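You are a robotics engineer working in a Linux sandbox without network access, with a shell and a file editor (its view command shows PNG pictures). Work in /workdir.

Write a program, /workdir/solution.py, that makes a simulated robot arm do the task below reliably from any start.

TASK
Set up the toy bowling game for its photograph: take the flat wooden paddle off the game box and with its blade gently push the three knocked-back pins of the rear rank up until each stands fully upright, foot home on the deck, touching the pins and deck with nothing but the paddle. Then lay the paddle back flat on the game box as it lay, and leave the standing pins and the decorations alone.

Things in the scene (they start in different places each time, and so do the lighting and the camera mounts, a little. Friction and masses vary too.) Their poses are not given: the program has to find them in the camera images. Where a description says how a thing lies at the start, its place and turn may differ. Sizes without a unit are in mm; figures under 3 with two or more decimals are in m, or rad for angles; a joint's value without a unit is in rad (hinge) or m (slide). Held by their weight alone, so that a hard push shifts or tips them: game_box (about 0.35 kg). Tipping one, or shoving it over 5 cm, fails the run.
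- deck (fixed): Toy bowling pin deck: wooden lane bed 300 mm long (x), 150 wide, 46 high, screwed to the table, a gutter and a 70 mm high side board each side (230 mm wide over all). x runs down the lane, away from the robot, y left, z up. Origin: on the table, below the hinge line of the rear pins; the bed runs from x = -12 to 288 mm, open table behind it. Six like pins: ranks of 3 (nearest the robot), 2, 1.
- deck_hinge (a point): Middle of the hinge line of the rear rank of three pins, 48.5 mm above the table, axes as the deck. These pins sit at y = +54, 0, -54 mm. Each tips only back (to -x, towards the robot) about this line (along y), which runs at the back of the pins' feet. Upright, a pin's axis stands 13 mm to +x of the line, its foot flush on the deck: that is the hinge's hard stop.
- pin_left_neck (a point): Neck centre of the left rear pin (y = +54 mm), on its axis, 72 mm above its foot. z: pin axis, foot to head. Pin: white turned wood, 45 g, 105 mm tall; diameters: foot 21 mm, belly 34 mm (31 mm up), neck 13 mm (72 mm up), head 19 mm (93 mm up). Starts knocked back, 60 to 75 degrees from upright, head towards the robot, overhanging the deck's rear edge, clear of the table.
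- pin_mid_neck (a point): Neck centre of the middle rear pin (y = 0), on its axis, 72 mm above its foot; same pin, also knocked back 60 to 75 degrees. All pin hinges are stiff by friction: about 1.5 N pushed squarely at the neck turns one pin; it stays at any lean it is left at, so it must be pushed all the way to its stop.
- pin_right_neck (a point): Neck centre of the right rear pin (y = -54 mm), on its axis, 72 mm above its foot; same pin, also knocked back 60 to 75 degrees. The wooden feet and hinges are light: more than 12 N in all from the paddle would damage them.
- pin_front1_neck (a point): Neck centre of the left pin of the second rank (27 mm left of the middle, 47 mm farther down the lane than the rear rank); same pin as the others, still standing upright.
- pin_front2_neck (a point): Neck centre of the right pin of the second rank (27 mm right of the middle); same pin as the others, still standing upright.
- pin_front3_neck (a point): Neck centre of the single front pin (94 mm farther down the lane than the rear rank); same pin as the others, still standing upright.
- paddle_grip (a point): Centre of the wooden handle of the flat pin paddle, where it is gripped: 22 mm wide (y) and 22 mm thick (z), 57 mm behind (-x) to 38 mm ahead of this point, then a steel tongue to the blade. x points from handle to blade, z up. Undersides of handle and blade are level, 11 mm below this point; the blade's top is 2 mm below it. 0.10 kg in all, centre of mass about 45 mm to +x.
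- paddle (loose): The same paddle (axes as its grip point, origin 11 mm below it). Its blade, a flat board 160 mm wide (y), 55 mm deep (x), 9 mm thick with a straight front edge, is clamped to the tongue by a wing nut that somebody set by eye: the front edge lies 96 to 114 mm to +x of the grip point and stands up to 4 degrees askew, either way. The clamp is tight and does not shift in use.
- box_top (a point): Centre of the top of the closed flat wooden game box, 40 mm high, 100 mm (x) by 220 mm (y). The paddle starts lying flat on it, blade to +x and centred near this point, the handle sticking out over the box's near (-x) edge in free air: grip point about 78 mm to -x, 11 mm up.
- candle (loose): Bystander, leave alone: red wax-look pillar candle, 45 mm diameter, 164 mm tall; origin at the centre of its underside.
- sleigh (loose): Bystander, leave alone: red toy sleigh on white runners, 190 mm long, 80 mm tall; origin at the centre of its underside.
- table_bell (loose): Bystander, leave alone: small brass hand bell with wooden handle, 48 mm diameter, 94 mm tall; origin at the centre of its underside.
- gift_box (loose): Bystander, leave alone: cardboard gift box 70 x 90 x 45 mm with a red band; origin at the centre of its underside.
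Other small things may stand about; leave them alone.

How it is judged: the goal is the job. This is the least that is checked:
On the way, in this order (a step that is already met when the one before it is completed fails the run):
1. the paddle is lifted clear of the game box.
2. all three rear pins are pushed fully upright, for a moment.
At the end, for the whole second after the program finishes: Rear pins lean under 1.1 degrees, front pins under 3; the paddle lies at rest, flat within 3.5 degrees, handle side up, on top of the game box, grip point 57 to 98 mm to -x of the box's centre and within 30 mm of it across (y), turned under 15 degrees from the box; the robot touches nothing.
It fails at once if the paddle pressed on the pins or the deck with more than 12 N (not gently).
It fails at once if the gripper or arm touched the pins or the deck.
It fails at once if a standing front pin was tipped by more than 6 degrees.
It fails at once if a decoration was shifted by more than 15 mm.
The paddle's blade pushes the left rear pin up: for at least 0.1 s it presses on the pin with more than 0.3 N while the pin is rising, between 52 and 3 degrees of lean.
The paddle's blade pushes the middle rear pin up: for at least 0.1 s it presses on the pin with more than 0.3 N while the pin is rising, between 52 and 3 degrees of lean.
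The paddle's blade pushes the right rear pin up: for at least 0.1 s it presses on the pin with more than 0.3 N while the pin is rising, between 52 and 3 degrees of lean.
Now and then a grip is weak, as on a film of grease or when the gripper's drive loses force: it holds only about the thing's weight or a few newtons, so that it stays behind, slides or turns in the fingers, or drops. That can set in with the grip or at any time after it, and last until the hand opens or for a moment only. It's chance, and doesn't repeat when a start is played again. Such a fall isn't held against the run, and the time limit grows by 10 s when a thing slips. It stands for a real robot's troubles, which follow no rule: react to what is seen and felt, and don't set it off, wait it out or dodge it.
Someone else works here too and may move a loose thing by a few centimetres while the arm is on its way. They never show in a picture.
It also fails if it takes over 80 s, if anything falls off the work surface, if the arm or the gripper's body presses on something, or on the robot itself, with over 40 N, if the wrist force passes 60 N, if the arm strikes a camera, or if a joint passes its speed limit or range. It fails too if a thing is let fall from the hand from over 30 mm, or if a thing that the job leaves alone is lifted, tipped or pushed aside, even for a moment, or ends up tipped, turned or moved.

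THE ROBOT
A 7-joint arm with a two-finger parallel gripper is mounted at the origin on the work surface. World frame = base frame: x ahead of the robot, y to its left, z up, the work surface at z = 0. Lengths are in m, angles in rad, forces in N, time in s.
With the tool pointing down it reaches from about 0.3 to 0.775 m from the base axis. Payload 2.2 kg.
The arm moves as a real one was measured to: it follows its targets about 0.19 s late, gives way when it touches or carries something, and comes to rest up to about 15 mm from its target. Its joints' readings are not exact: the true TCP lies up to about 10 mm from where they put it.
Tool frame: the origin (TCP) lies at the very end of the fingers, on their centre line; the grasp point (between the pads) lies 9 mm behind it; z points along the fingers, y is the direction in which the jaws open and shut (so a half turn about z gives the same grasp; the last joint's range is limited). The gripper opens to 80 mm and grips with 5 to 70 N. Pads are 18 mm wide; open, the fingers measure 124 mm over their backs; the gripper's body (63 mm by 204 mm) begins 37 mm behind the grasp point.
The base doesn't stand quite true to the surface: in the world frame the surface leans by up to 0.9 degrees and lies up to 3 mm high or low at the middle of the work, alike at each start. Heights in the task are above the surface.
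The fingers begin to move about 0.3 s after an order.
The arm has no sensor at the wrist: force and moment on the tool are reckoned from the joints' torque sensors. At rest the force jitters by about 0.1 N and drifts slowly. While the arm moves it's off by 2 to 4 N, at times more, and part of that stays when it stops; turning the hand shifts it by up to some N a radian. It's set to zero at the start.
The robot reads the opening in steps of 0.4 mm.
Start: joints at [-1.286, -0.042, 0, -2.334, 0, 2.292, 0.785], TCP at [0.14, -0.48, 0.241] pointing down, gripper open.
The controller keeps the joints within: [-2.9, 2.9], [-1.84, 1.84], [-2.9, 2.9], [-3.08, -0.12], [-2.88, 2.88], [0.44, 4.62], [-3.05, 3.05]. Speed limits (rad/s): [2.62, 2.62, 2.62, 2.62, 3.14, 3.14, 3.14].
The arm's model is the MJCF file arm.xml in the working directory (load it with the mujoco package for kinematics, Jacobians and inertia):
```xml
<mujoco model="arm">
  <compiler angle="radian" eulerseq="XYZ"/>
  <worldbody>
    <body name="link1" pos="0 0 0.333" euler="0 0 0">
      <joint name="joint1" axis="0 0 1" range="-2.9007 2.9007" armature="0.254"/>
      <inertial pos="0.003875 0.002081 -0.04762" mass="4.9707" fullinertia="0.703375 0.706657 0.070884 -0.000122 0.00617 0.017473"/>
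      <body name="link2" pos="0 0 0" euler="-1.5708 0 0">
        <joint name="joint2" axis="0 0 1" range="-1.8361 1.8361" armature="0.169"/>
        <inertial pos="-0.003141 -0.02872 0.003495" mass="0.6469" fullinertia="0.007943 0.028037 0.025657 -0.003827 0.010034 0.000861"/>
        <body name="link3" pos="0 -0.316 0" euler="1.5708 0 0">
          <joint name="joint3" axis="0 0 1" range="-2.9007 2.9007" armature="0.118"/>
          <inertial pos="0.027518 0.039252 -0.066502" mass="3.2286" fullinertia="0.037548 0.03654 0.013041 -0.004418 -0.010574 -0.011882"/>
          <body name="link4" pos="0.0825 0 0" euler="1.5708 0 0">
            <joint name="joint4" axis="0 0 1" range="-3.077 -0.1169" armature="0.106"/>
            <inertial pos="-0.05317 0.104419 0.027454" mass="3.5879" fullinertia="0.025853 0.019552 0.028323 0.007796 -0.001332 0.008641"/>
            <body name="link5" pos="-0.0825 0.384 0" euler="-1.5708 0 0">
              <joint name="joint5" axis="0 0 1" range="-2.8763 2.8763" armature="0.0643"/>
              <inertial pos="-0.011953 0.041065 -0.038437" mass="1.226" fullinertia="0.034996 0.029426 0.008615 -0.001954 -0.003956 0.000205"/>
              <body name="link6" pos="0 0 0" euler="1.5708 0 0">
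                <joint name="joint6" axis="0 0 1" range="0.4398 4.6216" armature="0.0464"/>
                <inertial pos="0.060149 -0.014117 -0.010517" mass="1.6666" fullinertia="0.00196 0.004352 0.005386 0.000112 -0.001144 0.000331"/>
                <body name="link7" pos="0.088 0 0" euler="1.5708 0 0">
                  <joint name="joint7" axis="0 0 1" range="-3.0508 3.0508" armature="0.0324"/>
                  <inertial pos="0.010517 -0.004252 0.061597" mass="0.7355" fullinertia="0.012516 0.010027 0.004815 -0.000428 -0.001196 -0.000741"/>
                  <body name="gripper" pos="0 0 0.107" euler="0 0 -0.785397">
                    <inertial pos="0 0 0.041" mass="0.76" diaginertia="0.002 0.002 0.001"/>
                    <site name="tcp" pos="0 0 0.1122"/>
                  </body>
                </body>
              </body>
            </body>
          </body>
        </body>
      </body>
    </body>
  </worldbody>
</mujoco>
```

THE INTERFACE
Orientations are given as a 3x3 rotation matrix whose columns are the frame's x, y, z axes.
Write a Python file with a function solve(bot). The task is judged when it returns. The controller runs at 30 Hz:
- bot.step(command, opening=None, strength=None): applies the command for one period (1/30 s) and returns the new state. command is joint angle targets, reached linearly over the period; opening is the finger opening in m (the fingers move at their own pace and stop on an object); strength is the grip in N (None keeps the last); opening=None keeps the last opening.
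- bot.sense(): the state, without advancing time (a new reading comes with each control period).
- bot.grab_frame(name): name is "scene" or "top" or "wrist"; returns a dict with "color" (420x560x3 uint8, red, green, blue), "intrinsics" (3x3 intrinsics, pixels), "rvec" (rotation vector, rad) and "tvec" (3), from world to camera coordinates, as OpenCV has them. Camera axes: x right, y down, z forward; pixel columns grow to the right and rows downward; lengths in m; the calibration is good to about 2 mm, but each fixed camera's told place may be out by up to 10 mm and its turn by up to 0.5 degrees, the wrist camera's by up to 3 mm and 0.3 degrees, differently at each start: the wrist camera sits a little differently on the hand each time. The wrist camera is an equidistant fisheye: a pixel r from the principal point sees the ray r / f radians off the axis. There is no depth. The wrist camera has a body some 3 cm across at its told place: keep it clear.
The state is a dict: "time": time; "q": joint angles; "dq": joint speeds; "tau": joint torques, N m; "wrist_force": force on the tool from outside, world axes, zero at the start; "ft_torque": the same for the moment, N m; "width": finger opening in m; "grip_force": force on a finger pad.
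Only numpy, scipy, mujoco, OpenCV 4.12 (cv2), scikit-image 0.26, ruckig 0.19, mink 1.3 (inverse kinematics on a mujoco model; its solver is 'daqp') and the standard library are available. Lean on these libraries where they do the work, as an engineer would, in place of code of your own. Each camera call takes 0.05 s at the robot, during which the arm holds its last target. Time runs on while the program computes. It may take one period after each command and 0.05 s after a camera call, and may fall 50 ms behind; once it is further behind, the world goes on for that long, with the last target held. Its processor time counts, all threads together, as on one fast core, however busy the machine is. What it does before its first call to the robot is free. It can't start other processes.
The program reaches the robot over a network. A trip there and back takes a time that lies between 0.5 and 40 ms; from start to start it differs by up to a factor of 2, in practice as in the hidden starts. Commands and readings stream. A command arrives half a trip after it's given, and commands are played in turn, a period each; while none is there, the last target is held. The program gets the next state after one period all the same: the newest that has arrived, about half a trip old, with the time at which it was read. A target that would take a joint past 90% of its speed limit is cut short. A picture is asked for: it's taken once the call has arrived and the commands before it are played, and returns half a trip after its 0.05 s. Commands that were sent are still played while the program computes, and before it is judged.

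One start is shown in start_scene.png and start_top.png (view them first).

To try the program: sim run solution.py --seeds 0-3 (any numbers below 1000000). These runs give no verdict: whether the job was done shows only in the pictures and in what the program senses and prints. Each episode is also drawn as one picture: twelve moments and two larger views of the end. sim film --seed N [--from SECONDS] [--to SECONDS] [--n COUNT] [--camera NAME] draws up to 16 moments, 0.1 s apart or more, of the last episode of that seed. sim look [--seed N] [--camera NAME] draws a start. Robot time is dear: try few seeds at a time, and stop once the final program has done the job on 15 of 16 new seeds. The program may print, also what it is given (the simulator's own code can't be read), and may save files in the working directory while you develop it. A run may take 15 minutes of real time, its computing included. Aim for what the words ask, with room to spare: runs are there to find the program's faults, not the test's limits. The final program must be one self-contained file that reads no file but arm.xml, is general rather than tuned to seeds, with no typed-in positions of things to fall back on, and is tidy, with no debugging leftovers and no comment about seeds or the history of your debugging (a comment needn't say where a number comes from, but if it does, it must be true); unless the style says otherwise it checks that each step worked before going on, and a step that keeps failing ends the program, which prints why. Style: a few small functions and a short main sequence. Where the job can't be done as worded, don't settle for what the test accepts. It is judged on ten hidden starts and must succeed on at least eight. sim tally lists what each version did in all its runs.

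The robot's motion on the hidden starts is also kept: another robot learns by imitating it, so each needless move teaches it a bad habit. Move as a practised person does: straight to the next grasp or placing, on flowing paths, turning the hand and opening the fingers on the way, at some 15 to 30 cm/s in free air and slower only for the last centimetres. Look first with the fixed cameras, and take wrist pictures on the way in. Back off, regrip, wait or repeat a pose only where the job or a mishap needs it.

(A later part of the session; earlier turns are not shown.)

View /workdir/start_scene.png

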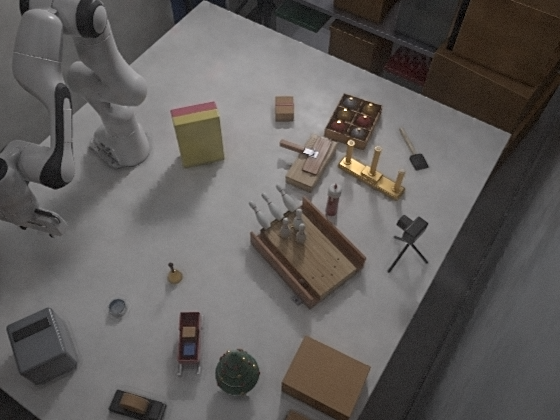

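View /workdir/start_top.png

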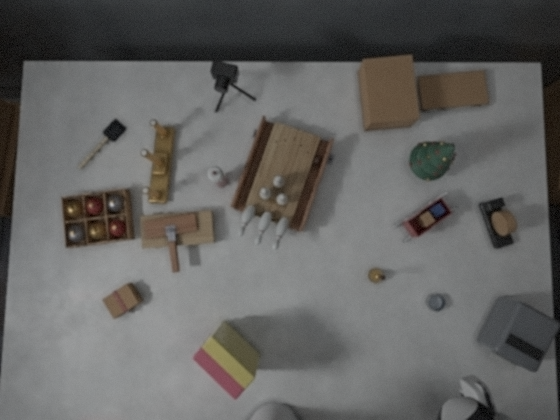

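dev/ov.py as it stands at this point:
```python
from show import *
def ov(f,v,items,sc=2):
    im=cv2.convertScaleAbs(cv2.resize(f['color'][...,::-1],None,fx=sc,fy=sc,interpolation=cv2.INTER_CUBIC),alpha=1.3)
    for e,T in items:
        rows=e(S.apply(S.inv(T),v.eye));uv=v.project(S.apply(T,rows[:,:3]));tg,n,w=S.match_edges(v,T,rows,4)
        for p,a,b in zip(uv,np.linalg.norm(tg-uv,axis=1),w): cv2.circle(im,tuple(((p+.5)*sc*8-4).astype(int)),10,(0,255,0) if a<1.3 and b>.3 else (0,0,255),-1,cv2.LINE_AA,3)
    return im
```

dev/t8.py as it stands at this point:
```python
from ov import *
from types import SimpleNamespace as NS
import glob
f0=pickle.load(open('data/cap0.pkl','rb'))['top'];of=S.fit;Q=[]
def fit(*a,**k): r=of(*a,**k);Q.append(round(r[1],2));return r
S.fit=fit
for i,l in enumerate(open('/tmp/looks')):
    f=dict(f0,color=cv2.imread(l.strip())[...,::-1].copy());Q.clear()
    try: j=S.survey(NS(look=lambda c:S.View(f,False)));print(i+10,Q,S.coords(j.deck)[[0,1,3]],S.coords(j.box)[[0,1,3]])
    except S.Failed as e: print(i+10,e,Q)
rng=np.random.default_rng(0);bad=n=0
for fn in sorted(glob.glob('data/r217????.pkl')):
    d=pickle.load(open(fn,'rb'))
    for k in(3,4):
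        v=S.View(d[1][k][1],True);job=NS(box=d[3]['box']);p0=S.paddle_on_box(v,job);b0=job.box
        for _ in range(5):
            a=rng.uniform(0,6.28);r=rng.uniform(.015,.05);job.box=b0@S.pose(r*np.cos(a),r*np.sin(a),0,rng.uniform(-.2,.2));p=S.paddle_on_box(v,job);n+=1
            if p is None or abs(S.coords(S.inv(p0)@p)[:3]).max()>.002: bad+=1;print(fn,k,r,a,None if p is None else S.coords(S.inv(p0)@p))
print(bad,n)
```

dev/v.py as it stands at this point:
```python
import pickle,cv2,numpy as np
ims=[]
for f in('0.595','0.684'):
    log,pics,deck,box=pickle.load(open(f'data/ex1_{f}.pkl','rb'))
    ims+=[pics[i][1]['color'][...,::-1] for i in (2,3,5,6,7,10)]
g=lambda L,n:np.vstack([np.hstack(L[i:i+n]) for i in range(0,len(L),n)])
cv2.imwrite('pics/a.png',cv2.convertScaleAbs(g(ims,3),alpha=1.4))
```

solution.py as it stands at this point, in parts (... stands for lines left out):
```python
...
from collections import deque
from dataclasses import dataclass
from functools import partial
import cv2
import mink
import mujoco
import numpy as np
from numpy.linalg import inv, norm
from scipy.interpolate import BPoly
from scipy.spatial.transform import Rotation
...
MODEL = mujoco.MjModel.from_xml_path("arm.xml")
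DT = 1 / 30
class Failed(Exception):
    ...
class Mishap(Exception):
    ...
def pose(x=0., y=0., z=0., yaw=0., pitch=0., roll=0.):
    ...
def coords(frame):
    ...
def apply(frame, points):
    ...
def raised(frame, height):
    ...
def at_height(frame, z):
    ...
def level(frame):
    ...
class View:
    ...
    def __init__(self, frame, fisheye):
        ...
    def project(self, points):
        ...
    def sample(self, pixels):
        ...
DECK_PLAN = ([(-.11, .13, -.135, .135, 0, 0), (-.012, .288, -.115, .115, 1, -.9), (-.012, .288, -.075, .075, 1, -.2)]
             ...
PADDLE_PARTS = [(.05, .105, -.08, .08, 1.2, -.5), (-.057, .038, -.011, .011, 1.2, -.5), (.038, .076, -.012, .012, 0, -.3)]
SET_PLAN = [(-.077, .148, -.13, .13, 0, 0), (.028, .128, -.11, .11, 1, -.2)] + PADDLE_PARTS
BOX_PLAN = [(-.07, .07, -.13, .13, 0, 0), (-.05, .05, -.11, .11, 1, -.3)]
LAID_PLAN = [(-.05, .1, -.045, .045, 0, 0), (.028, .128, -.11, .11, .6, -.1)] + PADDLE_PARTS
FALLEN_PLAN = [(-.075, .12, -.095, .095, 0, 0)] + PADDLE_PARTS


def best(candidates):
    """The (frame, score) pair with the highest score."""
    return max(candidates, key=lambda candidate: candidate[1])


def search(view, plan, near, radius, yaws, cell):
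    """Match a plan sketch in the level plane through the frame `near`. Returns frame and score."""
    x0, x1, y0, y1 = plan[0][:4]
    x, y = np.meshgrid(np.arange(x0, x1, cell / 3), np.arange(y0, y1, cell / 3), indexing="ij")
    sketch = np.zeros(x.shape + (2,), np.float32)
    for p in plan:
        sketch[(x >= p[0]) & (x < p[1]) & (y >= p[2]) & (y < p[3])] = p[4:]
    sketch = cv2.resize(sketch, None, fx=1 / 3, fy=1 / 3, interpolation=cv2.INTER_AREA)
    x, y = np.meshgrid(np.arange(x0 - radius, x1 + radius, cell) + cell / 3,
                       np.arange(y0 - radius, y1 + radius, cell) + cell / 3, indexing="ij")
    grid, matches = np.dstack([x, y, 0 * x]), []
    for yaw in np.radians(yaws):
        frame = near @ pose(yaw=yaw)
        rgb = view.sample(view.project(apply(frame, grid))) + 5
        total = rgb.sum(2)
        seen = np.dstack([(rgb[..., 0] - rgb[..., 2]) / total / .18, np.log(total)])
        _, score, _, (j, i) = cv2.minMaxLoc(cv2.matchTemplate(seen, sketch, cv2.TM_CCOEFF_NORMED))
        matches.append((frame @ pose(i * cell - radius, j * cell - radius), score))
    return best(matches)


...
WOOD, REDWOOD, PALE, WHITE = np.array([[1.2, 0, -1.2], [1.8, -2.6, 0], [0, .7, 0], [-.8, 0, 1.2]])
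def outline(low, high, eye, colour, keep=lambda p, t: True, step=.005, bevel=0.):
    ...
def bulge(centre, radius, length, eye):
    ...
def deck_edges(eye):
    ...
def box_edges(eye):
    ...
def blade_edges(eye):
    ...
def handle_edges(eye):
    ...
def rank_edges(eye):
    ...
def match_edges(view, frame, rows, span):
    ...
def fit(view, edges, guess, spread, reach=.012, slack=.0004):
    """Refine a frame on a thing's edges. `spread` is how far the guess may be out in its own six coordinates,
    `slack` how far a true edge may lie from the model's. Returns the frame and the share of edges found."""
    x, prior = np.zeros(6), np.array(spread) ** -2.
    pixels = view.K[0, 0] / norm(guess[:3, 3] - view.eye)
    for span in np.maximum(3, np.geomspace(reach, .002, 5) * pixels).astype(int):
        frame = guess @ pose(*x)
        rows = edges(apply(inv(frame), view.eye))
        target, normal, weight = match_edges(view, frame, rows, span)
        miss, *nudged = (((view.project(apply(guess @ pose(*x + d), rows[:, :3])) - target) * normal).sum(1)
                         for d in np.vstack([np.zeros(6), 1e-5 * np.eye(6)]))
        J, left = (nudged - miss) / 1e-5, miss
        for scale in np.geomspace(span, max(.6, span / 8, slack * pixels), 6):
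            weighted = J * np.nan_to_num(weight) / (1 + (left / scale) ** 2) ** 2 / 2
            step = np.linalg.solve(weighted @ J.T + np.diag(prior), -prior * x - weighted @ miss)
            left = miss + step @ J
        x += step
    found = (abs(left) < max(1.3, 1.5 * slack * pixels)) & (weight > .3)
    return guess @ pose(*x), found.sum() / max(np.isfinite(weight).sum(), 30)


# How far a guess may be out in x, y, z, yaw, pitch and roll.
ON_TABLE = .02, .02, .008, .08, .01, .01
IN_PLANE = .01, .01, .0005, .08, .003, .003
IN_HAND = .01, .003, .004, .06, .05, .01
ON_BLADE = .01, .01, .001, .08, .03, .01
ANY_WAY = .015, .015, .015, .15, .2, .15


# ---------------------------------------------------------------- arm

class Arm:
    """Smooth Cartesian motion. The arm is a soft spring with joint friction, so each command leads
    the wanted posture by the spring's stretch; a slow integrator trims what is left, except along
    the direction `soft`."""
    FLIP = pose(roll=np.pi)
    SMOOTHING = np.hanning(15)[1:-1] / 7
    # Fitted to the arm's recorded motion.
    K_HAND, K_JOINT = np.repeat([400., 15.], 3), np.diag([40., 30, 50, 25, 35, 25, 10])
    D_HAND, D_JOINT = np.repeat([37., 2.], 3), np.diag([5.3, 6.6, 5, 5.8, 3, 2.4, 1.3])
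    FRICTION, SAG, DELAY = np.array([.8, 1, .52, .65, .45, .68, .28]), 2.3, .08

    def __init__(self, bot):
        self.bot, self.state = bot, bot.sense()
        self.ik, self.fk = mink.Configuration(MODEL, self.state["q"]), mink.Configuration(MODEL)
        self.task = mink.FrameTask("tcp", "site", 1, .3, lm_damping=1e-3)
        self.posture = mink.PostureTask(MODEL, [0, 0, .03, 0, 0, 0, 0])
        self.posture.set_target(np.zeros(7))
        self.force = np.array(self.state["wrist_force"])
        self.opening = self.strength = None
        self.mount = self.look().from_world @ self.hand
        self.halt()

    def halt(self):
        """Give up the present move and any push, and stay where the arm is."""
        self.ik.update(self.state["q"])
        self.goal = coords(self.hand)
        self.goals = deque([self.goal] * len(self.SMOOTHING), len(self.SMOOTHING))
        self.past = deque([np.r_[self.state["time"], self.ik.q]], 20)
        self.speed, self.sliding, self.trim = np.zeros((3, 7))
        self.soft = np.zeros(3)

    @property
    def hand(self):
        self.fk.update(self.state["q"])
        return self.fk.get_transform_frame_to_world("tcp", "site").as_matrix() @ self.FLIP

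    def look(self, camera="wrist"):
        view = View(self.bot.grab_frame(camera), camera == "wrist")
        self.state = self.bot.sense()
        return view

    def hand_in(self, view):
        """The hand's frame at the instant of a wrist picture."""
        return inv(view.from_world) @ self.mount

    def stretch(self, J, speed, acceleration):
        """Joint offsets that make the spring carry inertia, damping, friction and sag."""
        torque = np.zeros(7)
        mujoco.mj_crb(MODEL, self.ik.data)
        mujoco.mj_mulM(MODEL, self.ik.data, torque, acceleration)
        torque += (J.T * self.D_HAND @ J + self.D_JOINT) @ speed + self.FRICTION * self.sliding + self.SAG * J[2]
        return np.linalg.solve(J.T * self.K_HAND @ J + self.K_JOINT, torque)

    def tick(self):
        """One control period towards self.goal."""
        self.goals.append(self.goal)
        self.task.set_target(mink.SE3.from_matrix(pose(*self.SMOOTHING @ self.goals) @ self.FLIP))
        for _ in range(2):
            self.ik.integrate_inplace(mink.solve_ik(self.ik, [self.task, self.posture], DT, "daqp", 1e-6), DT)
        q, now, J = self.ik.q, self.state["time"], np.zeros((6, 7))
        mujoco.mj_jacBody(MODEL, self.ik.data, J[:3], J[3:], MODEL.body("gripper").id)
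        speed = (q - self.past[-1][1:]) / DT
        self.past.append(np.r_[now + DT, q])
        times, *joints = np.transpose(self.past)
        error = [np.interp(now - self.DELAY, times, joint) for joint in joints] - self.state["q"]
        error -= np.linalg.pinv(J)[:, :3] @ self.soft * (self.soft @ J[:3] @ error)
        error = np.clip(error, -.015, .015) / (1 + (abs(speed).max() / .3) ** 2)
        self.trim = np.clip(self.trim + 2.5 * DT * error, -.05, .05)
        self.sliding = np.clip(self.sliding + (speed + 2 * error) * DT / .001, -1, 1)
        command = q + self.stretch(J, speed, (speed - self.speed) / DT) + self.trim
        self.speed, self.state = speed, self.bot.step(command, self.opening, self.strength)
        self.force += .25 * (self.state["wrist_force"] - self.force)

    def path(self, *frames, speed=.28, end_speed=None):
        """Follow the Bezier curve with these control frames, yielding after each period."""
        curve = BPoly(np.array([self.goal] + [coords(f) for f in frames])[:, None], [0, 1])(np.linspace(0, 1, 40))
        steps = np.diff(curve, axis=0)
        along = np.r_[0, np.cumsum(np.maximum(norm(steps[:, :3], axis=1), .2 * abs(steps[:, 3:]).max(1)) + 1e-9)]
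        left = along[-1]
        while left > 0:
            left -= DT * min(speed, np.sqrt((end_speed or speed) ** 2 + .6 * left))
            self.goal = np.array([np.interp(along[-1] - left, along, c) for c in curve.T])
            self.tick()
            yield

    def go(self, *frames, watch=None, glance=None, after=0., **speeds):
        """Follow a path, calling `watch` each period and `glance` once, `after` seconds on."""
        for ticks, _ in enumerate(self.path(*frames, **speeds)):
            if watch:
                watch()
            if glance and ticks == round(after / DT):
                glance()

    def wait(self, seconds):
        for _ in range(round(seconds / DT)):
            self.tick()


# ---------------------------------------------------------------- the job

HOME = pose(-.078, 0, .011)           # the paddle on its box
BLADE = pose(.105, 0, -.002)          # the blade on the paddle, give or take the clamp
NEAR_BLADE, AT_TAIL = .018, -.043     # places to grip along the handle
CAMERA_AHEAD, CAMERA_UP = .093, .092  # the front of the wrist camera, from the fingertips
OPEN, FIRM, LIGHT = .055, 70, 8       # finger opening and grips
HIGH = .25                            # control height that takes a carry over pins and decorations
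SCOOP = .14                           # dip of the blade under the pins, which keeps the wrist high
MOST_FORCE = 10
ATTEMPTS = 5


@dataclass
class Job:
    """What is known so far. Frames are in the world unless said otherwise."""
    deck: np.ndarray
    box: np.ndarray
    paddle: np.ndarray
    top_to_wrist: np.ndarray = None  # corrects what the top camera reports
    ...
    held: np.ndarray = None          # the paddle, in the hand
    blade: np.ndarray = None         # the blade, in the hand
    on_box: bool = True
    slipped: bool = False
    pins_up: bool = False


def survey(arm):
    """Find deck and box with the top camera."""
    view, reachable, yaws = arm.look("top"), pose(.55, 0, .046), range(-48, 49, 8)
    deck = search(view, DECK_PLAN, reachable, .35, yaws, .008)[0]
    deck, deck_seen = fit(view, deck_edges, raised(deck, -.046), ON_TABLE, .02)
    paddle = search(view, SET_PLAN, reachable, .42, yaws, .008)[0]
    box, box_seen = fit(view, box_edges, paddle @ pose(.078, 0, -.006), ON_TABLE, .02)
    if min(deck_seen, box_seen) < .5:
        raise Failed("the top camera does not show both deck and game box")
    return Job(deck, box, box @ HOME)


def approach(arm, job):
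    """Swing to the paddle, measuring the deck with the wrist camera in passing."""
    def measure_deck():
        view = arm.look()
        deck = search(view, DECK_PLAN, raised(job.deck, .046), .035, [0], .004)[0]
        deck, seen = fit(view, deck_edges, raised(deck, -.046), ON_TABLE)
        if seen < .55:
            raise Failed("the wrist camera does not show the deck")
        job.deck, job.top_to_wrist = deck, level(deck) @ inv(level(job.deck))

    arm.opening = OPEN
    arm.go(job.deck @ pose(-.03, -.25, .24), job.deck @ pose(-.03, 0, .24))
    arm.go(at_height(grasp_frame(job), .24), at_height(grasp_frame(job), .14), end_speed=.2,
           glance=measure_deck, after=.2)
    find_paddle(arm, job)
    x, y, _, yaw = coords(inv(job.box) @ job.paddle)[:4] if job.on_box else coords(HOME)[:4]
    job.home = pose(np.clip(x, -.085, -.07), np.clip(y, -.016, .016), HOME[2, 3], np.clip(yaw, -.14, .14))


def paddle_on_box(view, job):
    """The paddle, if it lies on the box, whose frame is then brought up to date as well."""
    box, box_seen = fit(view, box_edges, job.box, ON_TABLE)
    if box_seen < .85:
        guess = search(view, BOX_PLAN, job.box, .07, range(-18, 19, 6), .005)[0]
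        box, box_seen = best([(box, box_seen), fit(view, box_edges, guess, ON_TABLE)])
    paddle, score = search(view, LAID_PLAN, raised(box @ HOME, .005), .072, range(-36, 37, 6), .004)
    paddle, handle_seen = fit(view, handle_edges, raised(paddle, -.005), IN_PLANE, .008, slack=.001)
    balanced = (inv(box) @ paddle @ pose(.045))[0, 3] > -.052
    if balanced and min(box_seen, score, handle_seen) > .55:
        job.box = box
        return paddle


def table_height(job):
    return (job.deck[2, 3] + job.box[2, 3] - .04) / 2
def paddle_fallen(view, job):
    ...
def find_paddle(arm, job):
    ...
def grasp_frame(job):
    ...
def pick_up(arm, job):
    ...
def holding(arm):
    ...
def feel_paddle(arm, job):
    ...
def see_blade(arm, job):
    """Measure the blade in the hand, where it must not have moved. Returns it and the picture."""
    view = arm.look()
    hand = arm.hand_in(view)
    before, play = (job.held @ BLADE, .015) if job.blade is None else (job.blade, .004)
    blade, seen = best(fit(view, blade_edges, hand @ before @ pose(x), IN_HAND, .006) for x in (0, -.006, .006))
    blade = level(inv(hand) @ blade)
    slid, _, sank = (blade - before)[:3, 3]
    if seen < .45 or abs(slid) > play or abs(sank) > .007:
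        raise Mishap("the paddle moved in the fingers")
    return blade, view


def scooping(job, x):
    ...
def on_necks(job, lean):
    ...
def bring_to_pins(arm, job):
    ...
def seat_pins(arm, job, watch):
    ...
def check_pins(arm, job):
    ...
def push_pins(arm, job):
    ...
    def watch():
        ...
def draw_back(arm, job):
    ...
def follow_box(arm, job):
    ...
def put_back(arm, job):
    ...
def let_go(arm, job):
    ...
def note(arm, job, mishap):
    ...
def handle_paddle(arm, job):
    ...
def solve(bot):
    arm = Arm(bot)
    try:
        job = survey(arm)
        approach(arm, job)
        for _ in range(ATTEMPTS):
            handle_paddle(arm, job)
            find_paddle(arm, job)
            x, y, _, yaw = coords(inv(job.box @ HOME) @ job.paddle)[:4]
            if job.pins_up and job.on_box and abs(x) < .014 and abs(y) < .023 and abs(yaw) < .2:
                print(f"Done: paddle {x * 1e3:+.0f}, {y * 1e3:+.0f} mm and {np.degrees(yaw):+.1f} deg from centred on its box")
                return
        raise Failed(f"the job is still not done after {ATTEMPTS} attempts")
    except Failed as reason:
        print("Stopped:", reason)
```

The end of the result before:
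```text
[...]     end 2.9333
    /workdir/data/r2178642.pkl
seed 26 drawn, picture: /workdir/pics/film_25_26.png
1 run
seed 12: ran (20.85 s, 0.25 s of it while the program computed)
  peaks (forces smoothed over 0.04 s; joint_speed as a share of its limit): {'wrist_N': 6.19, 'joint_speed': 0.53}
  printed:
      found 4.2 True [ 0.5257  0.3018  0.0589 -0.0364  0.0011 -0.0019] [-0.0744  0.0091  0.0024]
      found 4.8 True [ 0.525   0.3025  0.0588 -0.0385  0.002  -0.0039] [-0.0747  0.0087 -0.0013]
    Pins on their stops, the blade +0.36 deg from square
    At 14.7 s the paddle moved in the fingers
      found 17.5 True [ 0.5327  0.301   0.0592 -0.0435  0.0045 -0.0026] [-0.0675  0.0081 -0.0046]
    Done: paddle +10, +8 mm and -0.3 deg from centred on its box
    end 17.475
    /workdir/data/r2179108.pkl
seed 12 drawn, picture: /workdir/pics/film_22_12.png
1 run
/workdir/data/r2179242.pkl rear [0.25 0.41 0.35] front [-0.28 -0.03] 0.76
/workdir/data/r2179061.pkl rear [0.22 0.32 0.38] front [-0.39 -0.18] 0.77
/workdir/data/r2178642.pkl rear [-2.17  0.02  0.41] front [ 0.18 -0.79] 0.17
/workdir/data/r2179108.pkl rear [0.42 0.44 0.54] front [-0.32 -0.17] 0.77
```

```bash
cd /workdir; cat > dev/t9.py <<'E'
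from ov import *
from types import SimpleNamespace as NS
ims=[]
f0=pickle.load(open('data/cap0.pkl','rb'))['top'];f=dict(f0,color=cv2.imread(open('/tmp/looks').read().split()[3])[...,::-1].copy());v=S.View(f,False)
p,sc=S.search(v,S.SET_PLAN,S.pose(.55,0,.046),.42,range(-48,49,8),.008);print(S.coords(p),sc);b,q=S.fit(v,S.box_edges,p@S.pose(.078,0,-.006),S.ON_TABLE,.02)
ims.append(ov(f,v,[(S.box_edges,b),(S.handle_edges,p)]))
d=pickle.load(open('data/r2178642.pkl','rb'));f=d[1][2][1];v=S.View(f,True);D0=d[3]['deck']
p,sc=S.search(v,S.DECK_PLAN,S.raised(D0,.046),.035,[0],.004);dk,q=S.fit(v,S.deck_edges,S.raised(p,-.046),S.ON_TABLE);print(S.coords(D0),S.coords(p),sc,S.coords(dk),q)
ims.append(ov(f,v,[(S.deck_edges,dk)]))
d=pickle.load(open('data/r2179108.pkl','rb'));f=d[1][-3][1];v=S.View(f,True);mount=S.View(d[1][0][1],True).from_world@fk(d[1][0][2]['q']);h=S.inv(v.from_world)@mount;print(S.coords(d[3]['blade']))
for x in(0,-.006,.006): b,q=S.fit(v,S.blade_edges,h@d[3]['blade']@S.pose(x),S.IN_HAND,.006);print(q,S.coords(S.inv(h)@b))
ims.append(ov(f,v,[(S.blade_edges,h@d[3]['blade'])]))
d=pickle.load(open('data/r2179242.pkl','rb'));f=d[1][-2][1];v=S.View(f,True);ims.append(ov(f,v,[(S.box_edges,d[3]['box']),(S.handle_edges,d[3]['paddle'])]))
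cv2.imwrite('pics/a.png',np.vstack([np.hstack(ims[i:i+2]) for i in range(0,len(ims),2)]))
E
python dev/t9.py
```

View /workdir/pics/a.png

```text
[ 0.1519  0.1851  0.046  -0.8378  0.      0.    ] 0.688489556312561
[ 0.6128 -0.1364 -0.0011  0.3431  0.0093 -0.0067] [ 0.6263 -0.1475  0.0449  0.3431  0.0093 -0.0067] 0.7772183418273926 [ 0.6222 -0.1496  0.0039  0.3396  0.0117 -0.0054] 0.5475113122171946
[0.0854 0.0007 0.0048 0.0031 0.     0.    ]
0.8571428571428571 [ 0.0852  0.0002  0.0041  0.0024 -0.0281 -0.001 ]
0.868421052631579 [ 0.0827  0.0037  0.0138  0.014  -0.2401 -0.0147]
0.797979797979798 [ 0.0895 -0.0063  0.0109 -0.0159 -0.0046  0.0312]
```

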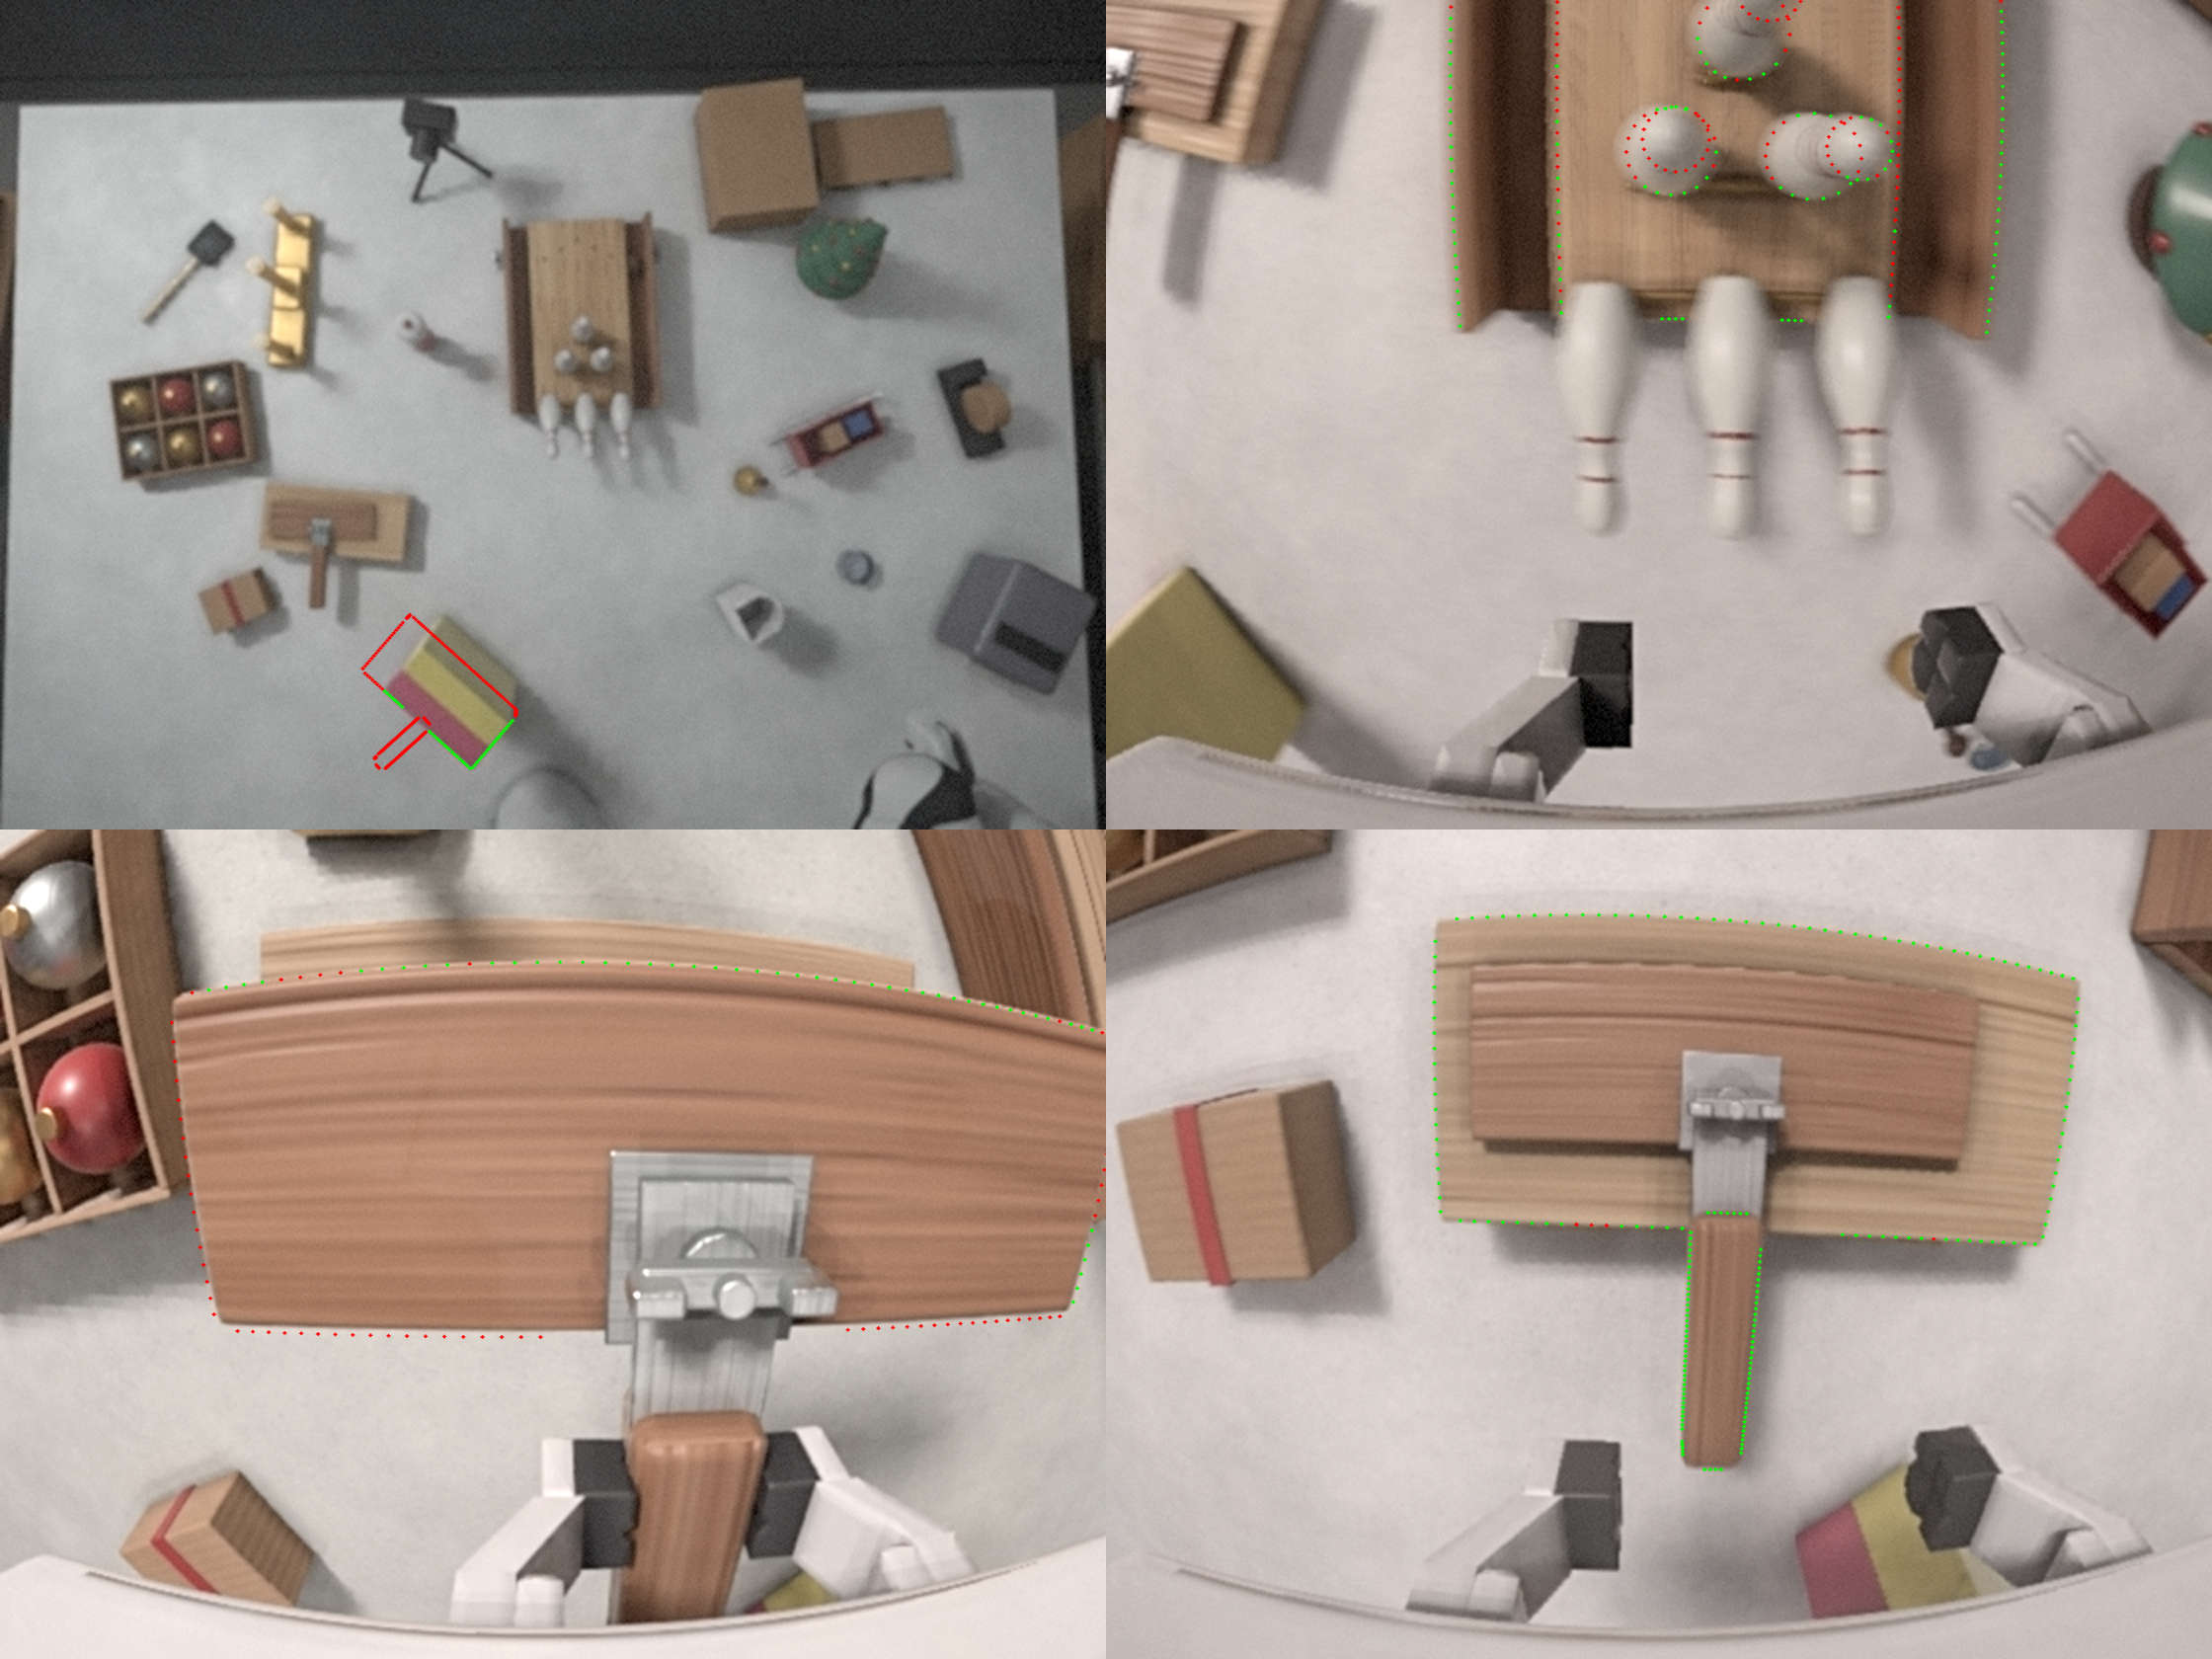

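```bash
cd /workdir; python - <<'E'
s=open('solution.py').read()
def rep(a,b,n=1):
    global s
    assert s.count(a)==n,(a,s.count(a))
    s=s.replace(a,b)
rep('''def search(view, plan, near, radius, yaws, cell):
    """Match a plan sketch in the level plane through the frame `near`. Returns frame and score."""''','''def search(view, plan, near, radius, yaws, cell):
    """Match a plan sketch in the plane of the frame `near`. Returns a (frame, score) for each yaw, best first."""''')
rep("return best(matches)","return sorted(matches, key=lambda match: -match[1])")
import re
s=re.sub(r"(search\(view, [^\n]*?, \.00\d\))\[0\]",r"\1[0][0]",s)
rep("range(-36, 37, 6), .004)\n","range(-36, 37, 6), .004)[0]\n")
a=s.index('def survey');b=s.index('def paddle_on_box')
s=s[:a]+'''def survey(arm):
    """Find deck, box and paddle with the top camera."""
    view, reachable, yaws = arm.look("top"), pose(.55, 0, .046), range(-56, 57, 8)
    deck = search(view, DECK_PLAN, reachable, .35, yaws, .008)[0][0]
    deck, seen = fit(view, deck_edges, raised(deck, -.046), ON_TABLE, .02)
    if seen < .5:
        raise Failed("the top camera does not show the deck")
    for guess, _ in search(view, SET_PLAN, reachable, .42, yaws, .008):
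        job = Job(deck, box=guess @ pose(.078, 0, -.006))
        job.paddle = paddle_on_box(view, job)
        if job.paddle is not None:
            return job
    raise Failed("the top camera does not show the paddle on its box")


def measure_deck(arm, job):
    """Locate the deck with the wrist camera: in passing, or at a standstill if that picture is too blurred."""
    for _ in range(2):
        view = arm.look()
        deck = search(view, DECK_PLAN, raised(job.deck, .046), .035, [0], .004)[0][0]
        deck, seen = fit(view, deck_edges, raised(deck, -.046), ON_TABLE, slack=.001)
        if seen > .6:
            job.deck, job.top_to_wrist = deck, level(deck) @ inv(level(job.deck))
            job.box, job.paddle = job.top_to_wrist @ job.box, job.top_to_wrist @ job.paddle
            return
        arm.wait(.6)
    raise Failed("the wrist camera does not show the deck")


def approach(arm, job):
    """Swing over the deck to the paddle, and note how the paddle lies."""
    arm.opening = OPEN
    arm.go(job.deck @ pose(-.03, -.25, .24), job.deck @ pose(-.03, -.02, .24), end_speed=.14)
    arm.go(job.deck @ pose(-.03, .025, .24), speed=.13)
    measure_deck(arm, job)
    arm.go(at_height(grasp_frame(job), .24), at_height(grasp_frame(job), .14), end_speed=.15)
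    find_paddle(arm, job)
    x, y, _, yaw = coords(inv(job.box) @ job.paddle if job.on_box else HOME)[:4]
    job.home = pose(np.clip(x, -.085, -.07), np.clip(y, -.02, .02), HOME[2, 3], np.clip(yaw, -.14, .14))


'''+s[b:]
rep("    paddle: np.ndarray\n","    paddle: np.ndarray = None\n")
rep("box_edges, job.box, ON_TABLE)","box_edges, job.box, ON_TABLE, slack=.001)")
rep("fit(view, box_edges, guess, ON_TABLE)]","fit(view, box_edges, guess, ON_TABLE, slack=.001)]")
rep('''    blade, seen = best(fit(view, blade_edges, hand @ before @ pose(x), IN_HAND, .006) for x in (0, -.006, .006))
    blade = level(inv(hand) @ blade)
    slid, _, sank = (blade - before)[:3, 3]
    if seen < .45 or abs(slid) > play or abs(sank) > .007:
        raise Mishap("the paddle moved in the fingers")
    return blade, view
''','''    fits = [fit(view, blade_edges, hand @ before @ pose(x), IN_HAND, .006) for x in (0, -.006, .006)]
    in_place = []
    for blade, seen in fits:
        slid, _, sank = (inv(hand) @ blade - before)[:3, 3]
        if abs(slid) < play and abs(sank) < .007 and seen > max(.45, best(fits)[1] - .15):
            in_place.append((level(inv(hand) @ blade), seen))
    if not in_place:
        raise Mishap("the paddle moved in the fingers")
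    return best(in_place)[0], view
''')
rep("IN_HAND = .01, .003, .004, .06, .05, .01","IN_HAND = .01, .003, .004, .06, .02, .01")
rep("abs(y) < .023","abs(y) < .026")
open('solution.py','w').write(s)
E
grep -n "search(" solution.py; sed -i 's/Q.append(round(r\[1\],2))/Q.append(float(round(r[1],2)))/; s/print(i+10,Q,/print(i+10,Q,S.coords(S.inv(j.box)@j.paddle)[[0,1,3]],/' dev/t8.py; python dev/t8.py
cat > dev/t10.py <<'E'
from ov import *
from types import SimpleNamespace as NS
import glob
of=S.fit;Q=[]
def fit(*a,**k): r=of(*a,**k);Q.append(float(round(r[1],2)));return r
S.fit=fit
for fn in sys.argv[1:]:
    d=pickle.load(open(fn,'rb'));mount=S.View(d[1][0][1],True).from_world@fk(d[1][0][2]['q']);print(fn);job=NS(held=S.pose(-.018,0,.007),blade=None);n=0
    for nm,f,s,i in d[1]:
        if nm!='wrist': continue
        if s['width']>.03: job.blade=None;n=0;continue
        v=S.View(f,True);arm=NS(look=lambda:v,hand_in=lambda v:S.inv(v.from_world)@mount);Q.clear();n+=1
        try:
            b=S.see_blade(arm,job)[0];c=S.coords(b);print('  %.1f'%s['time'],Q,np.round([c[0]*1e3,c[1]*1e3,c[2]*1e3,c[3]*57.3],2))
            if n==2: job.blade=b
        except S.Mishap: print('  %.1f'%s['time'],Q,'MOVED')
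E
python dev/t10.py data/r2179108.pkl data/r216952.pkl data/r2175294.pkl data/r2179242.pkl data/r2179061.pkl data/r2172784.pkl
```

```text
98:def search(view, plan, near, radius, yaws, cell):
364:    deck = search(view, DECK_PLAN, reachable, .35, yaws, .008)[0][0]
368:    for guess, _ in search(view, SET_PLAN, reachable, .42, yaws, .008):
380:        deck = search(view, DECK_PLAN, raised(job.deck, .046), .035, [0], .004)[0][0]
406:        guess = search(view, BOX_PLAN, job.box, .07, range(-18, 19, 6), .005)[0][0]
408:    paddle, score = search(view, LAID_PLAN, raised(box @ HOME, .005), .072, range(-36, 37, 6), .004)[0]
424:        flat = search(view, plan, near, .12, range(-90, 91, 10), .005)[0][0] @ BLADE
587:    guess = search(view, BOX_PLAN, expected, .07, range(-12, 13, 6), .007)[0][0]
10 [0.84, 0.98, 1.0] [-0.077   0.0106 -0.0323] [ 0.7002 -0.1429 -0.1042] [0.4816 0.1985 0.3979]
11 [0.85, 0.82, 0.79, 0.97] [-0.0703 -0.0035  0.0059] [ 0.6559 -0.1173 -0.5753] [ 0.4617  0.3585 -0.0184]
12 [0.91, 0.92, 0.95] [-0.0748  0.0066  0.0026] [ 0.6189 -0.0054  0.3625] [ 0.6069  0.2928 -0.0447]
13 [0.87, 0.34, 0.37, 0.0, 0.37, 0.37, 0.0, 0.14, 0.37, 0.0, 1.0, 0.99] [-0.0724  0.0088  0.0544] [ 0.6539 -0.076   0.0538] [ 0.4683  0.3103 -0.0779]
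14 [0.85, 0.98, 0.97] [-0.0765  0.0035  0.0334] [ 0.6768 -0.1393 -0.1249] [0.536  0.262  0.2644]
15 [0.9, 0.96, 0.99] [-0.077   0.0096  0.0628] [ 0.5621 -0.0037 -0.1345] [0.4623 0.2662 0.1235]
16 [0.88, 0.95, 0.85] [-0.0819  0.008   0.0762] [ 0.5712 -0.0372  0.2825] [0.4493 0.321  0.3814]
17 [0.86, 1.0, 1.0] [-0.075  -0.0138  0.0102] [ 0.6553 -0.1122 -0.0617] [0.5292 0.291  0.2165]
18 [0.9, 0.92, 0.89] [-0.0778 -0.0105  0.0142] [ 0.5758 -0.1654 -0.0916] [0.5442 0.2055 0.2413]
19 [0.93, 0.99, 0.94] [-0.0783  0.009  -0.0106] [ 0.5669 -0.1607 -0.068 ] [0.5556 0.1795 0.2032]
20 [0.84, 0.95, 1.0] [-0.0745 -0.0028 -0.0493] [ 0.6099 -0.0868 -0.1826] [0.4729 0.2245 0.4328]
21 [0.86, 0.98, 0.99] [-0.0748  0.0016  0.0403] [ 0.5904 -0.0766  0.221 ] [ 0.6876  0.2566 -0.0612]
22 [0.9, 0.99, 1.0] [-0.0826  0.0005 -0.0798] [ 0.6472 -0.1205  0.2172] [0.524 0.341 0.371]
23 [0.82, 1.0, 1.0] [-0.0767 -0.0005 -0.0262] [ 0.6025 -0.071  -0.267 ] [0.6491 0.2412 0.0147]
24 [0.83, 0.99, 1.0] [-0.0751  0.0053 -0.0148] [ 0.6047 -0.0047 -0.0926] [ 0.6484  0.2778 -0.0525]
25 [0.81, 0.95, 0.95] [-0.0789 -0.0088  0.0388] [ 0.5784 -0.0464  0.0894] [0.4782 0.2493 0.3707]
26 [0.88, 1.0, 0.99] [-0.0776 -0.008  -0.0141] [ 0.6232 -0.1593  0.3397] [ 0.6666  0.2046 -0.0159]
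27 [0.93, 0.95, 1.0] [-0.0789  0.0099 -0.0525] [ 0.6928 -0.0648  0.2669] [ 0.5449  0.185  -0.0012]
28 [0.88, 1.0, 1.0] [-0.0761  0.0063  0.0561] [ 0.6214 -0.1052 -0.687 ] [0.5564 0.1797 0.441 ]
29 [0.94, 1.0, 1.0] [-0.083  -0.0069  0.0171] [ 0.5396 -0.0983 -0.1155] [0.6253 0.2383 0.1385]
30 [0.86, 0.95, 1.0] [-0.0795  0.0023  0.0141] [ 0.5878 -0.0717 -0.1221] [ 0.5524  0.1899 -0.0179]
31 [0.88, 1.0, 0.99] [-0.0724 -0.0038  0.0688] [ 0.6237 -0.1972  0.2672] [0.672  0.1168 0.0301]
32 [0.9, 1.0, 0.96] [-0.0756 -0.001  -0.0037] [ 0.6013 -0.1463 -0.497 ] [0.6199 0.2185 0.2745]
33 [0.86, 1.0, 1.0] [-0.0829 -0.0013 -0.0759] [ 0.6018 -0.1124 -0.496 ] [0.6447 0.2976 0.1844]
34 [0.83, 0.86, 1.0] [-0.0751  0.0095  0.0171] [ 0.5264 -0.0293  0.2037] [0.5104 0.2698 0.4117]
35 [0.86, 0.98, 0.93] [-0.0758  0.0097 -0.0616] [ 0.5894 -0.1097 -0.1359] [0.5628 0.2404 0.4274]
36 [0.92, 1.0, 1.0] [-0.0812 -0.0114 -0.0246] [ 0.5941 -0.1275 -0.5406] [0.566  0.2873 0.3773]
37 [0.84, 0.98, 1.0] [-0.0815 -0.0096  0.0319] [ 0.5998 -0.0826 -0.1741] [ 0.4976  0.1488 -0.0281]
38 [0.87, 0.98, 0.93] [-0.0769 -0.0018 -0.0873] [ 0.5707 -0.1308 -0.3145] [0.5323 0.2165 0.1653]
39 [0.84, 1.0, 1.0] [-0.0745  0.0036  0.0153] [ 0.6029 -0.0475 -0.006 ] [0.475  0.1979 0.0153]
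data/r2178642.pkl 3 0.02365013591127376 5.405204851959416 None
data/r2178642.pkl 3 0.04001164878291635 4.207988413697798 None
data/r2178642.pkl 3 0.04685895181756192 2.484099675098621 None
data/r2178642.pkl 3 0.021794542051177777 3.6319495457369926 None
data/r2178642.pkl 3 0.01811274740861952 3.287170088040097 None
data/r2179108.pkl
  6.8 [0.88, 0.88, 0.79] [85.35  0.5   3.06  0.08]
  8.2 [1.0, 1.0, 1.0] [85.41  0.92  4.26  0.18]
  9.7 [0.73, 0.73, 0.73] [85.33  1.11  4.17  0.24]
  10.1 [0.78, 0.78, 0.78] [85.25  0.94  3.65  0.2 ]
  10.8 [0.73, 0.74, 0.52] [85.17  1.2   3.68  0.31]
  12.7 [0.8, 0.8, 0.8] [85.06  1.81  3.91  0.51]
  14.7 [0.89, 0.9, 0.8] [85.27  0.41  3.56  0.12]
data/r216952.pkl
  7.0 [1.0, 0.21, 0.67] [89.26  3.14  4.73  4.17]
  8.2 [1.0, 0.23, 1.0] [89.25  3.23  4.41  4.18]
  9.5 [0.77, 0.77, 0.52] [89.24  3.37  4.48  4.23]
  10.1 [0.89, 0.89, 0.89] MOVED
  17.8 [1.0, 0.21, 0.61] [89.32  3.11  4.35  4.11]
  19.0 [1.0, 0.23, 1.0] [89.3   3.22  4.08  4.13]
  20.3 [0.76, 0.76, 0.76] [89.29  3.3   3.99  4.16]
  20.9 [0.79, 0.79, 0.58] [89.27  3.11  3.58  4.13]
  21.6 [0.74, 0.74, 0.51] [89.23  3.1   3.62  4.11]
  23.4 [0.89, 0.89, 0.88] [89.55  2.89  4.15  4.06]
data/r2175294.pkl
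  6.7 [0.99, 0.99, 0.99] [89.82  3.92  4.47  3.91]
  7.5 [0.99, 0.99, 0.99] [89.93  3.98  3.76  3.96]
  9.0 [0.78, 0.78, 0.78] [89.78  3.98  3.7   4.17]
  9.4 [0.7, 0.7, 0.4] MOVED
  16.6 [0.99, 0.99, 0.98] [90.08  4.03  4.29  3.94]
  17.4 [0.98, 0.98, 0.98] [90.2   3.97  3.78  4.  ]
  18.8 [0.77, 0.77, 0.77] [90.11  3.84  4.29  4.04]
  19.3 [0.77, 0.77, 0.77] [90.08  3.8   3.75  4.04]
  19.9 [0.72, 0.72, 0.45] [90.1   3.81  3.77  4.05]
  21.7 [0.9, 0.9, 0.9] [90.05  4.06  4.56  3.96]
  23.4 [0.98, 0.98, 0.78] [90.09  4.06  4.3   3.96]
data/r2179242.pkl
  6.7 [0.94, 0.4, 0.95] [94.24 -0.58  5.7  -2.02]
  7.6 [0.95, 0.58, 0.95] [93.98  1.08  3.92 -1.68]
  9.1 [0.85, 0.85, 0.85] [93.74  0.68  3.95 -1.64]
  9.5 [0.8, 0.8, 0.8] [93.74  0.7   3.73 -1.63]
  10.2 [0.77, 0.77, 0.56] [93.57  1.14  3.73 -1.55]
  12.0 [0.87, 0.87, 0.87] [93.79  1.04  4.7  -1.62]
  13.7 [0.98, 0.98, 0.98] [93.73  0.77  4.81 -1.68]
data/r2179061.pkl
  6.9 [1.0, 0.22, 1.0] [95.45  2.54  2.64  1.6 ]
  8.3 [0.99, 0.21, 0.99] [95.43  2.58  2.5   1.59]
  9.8 [0.76, 0.76, 0.76] [95.35  2.57  1.86  1.58]
  10.2 [0.76, 0.76, 0.76] [95.33  2.56  1.72  1.59]
  10.9 [0.72, 0.64, 0.54] [95.25  2.63  1.74  1.6 ]
  12.8 [0.81, 0.81, 0.81] [95.57  2.44  2.51  1.6 ]
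  14.8 [1.0, 1.0, 1.0] [95.48  2.61  2.57  1.61]
data/r2172784.pkl
  6.7 [0.95, 0.27, 0.95] [93.45 -0.76  3.28 -0.89]
  18.8 [0.96, 0.27, 0.96] [93.27 -0.76  3.38 -0.89]
  19.5 [0.99, 0.27, 0.99] [93.26 -0.75  3.13 -0.87]
  21.0 [0.78, 0.78, 0.27] [93.14 -0.98  2.98 -0.81]
  21.4 [0.79, 0.79, 0.3] [93.14 -0.87  2.62 -0.83]
  22.1 [0.74, 0.74, 0.63] [92.96 -0.28  2.22 -0.7 ]
  23.8 [0.92, 0.92, 0.92] [93.24 -0.77  2.92 -0.78]
  25.4 [1.0, 1.0, 1.0] [93.26 -0.65  3.22 -0.86]
Traceback (most recent call last):
  File "/workdir/dev/t8.py", line 15, in <module>
    v=S.View(d[1][k][1],True);job=NS(box=d[3]['box']);p0=S.paddle_on_box(v,job);b0=job.box
             ~~~~^^^
IndexError: list index out of range
```

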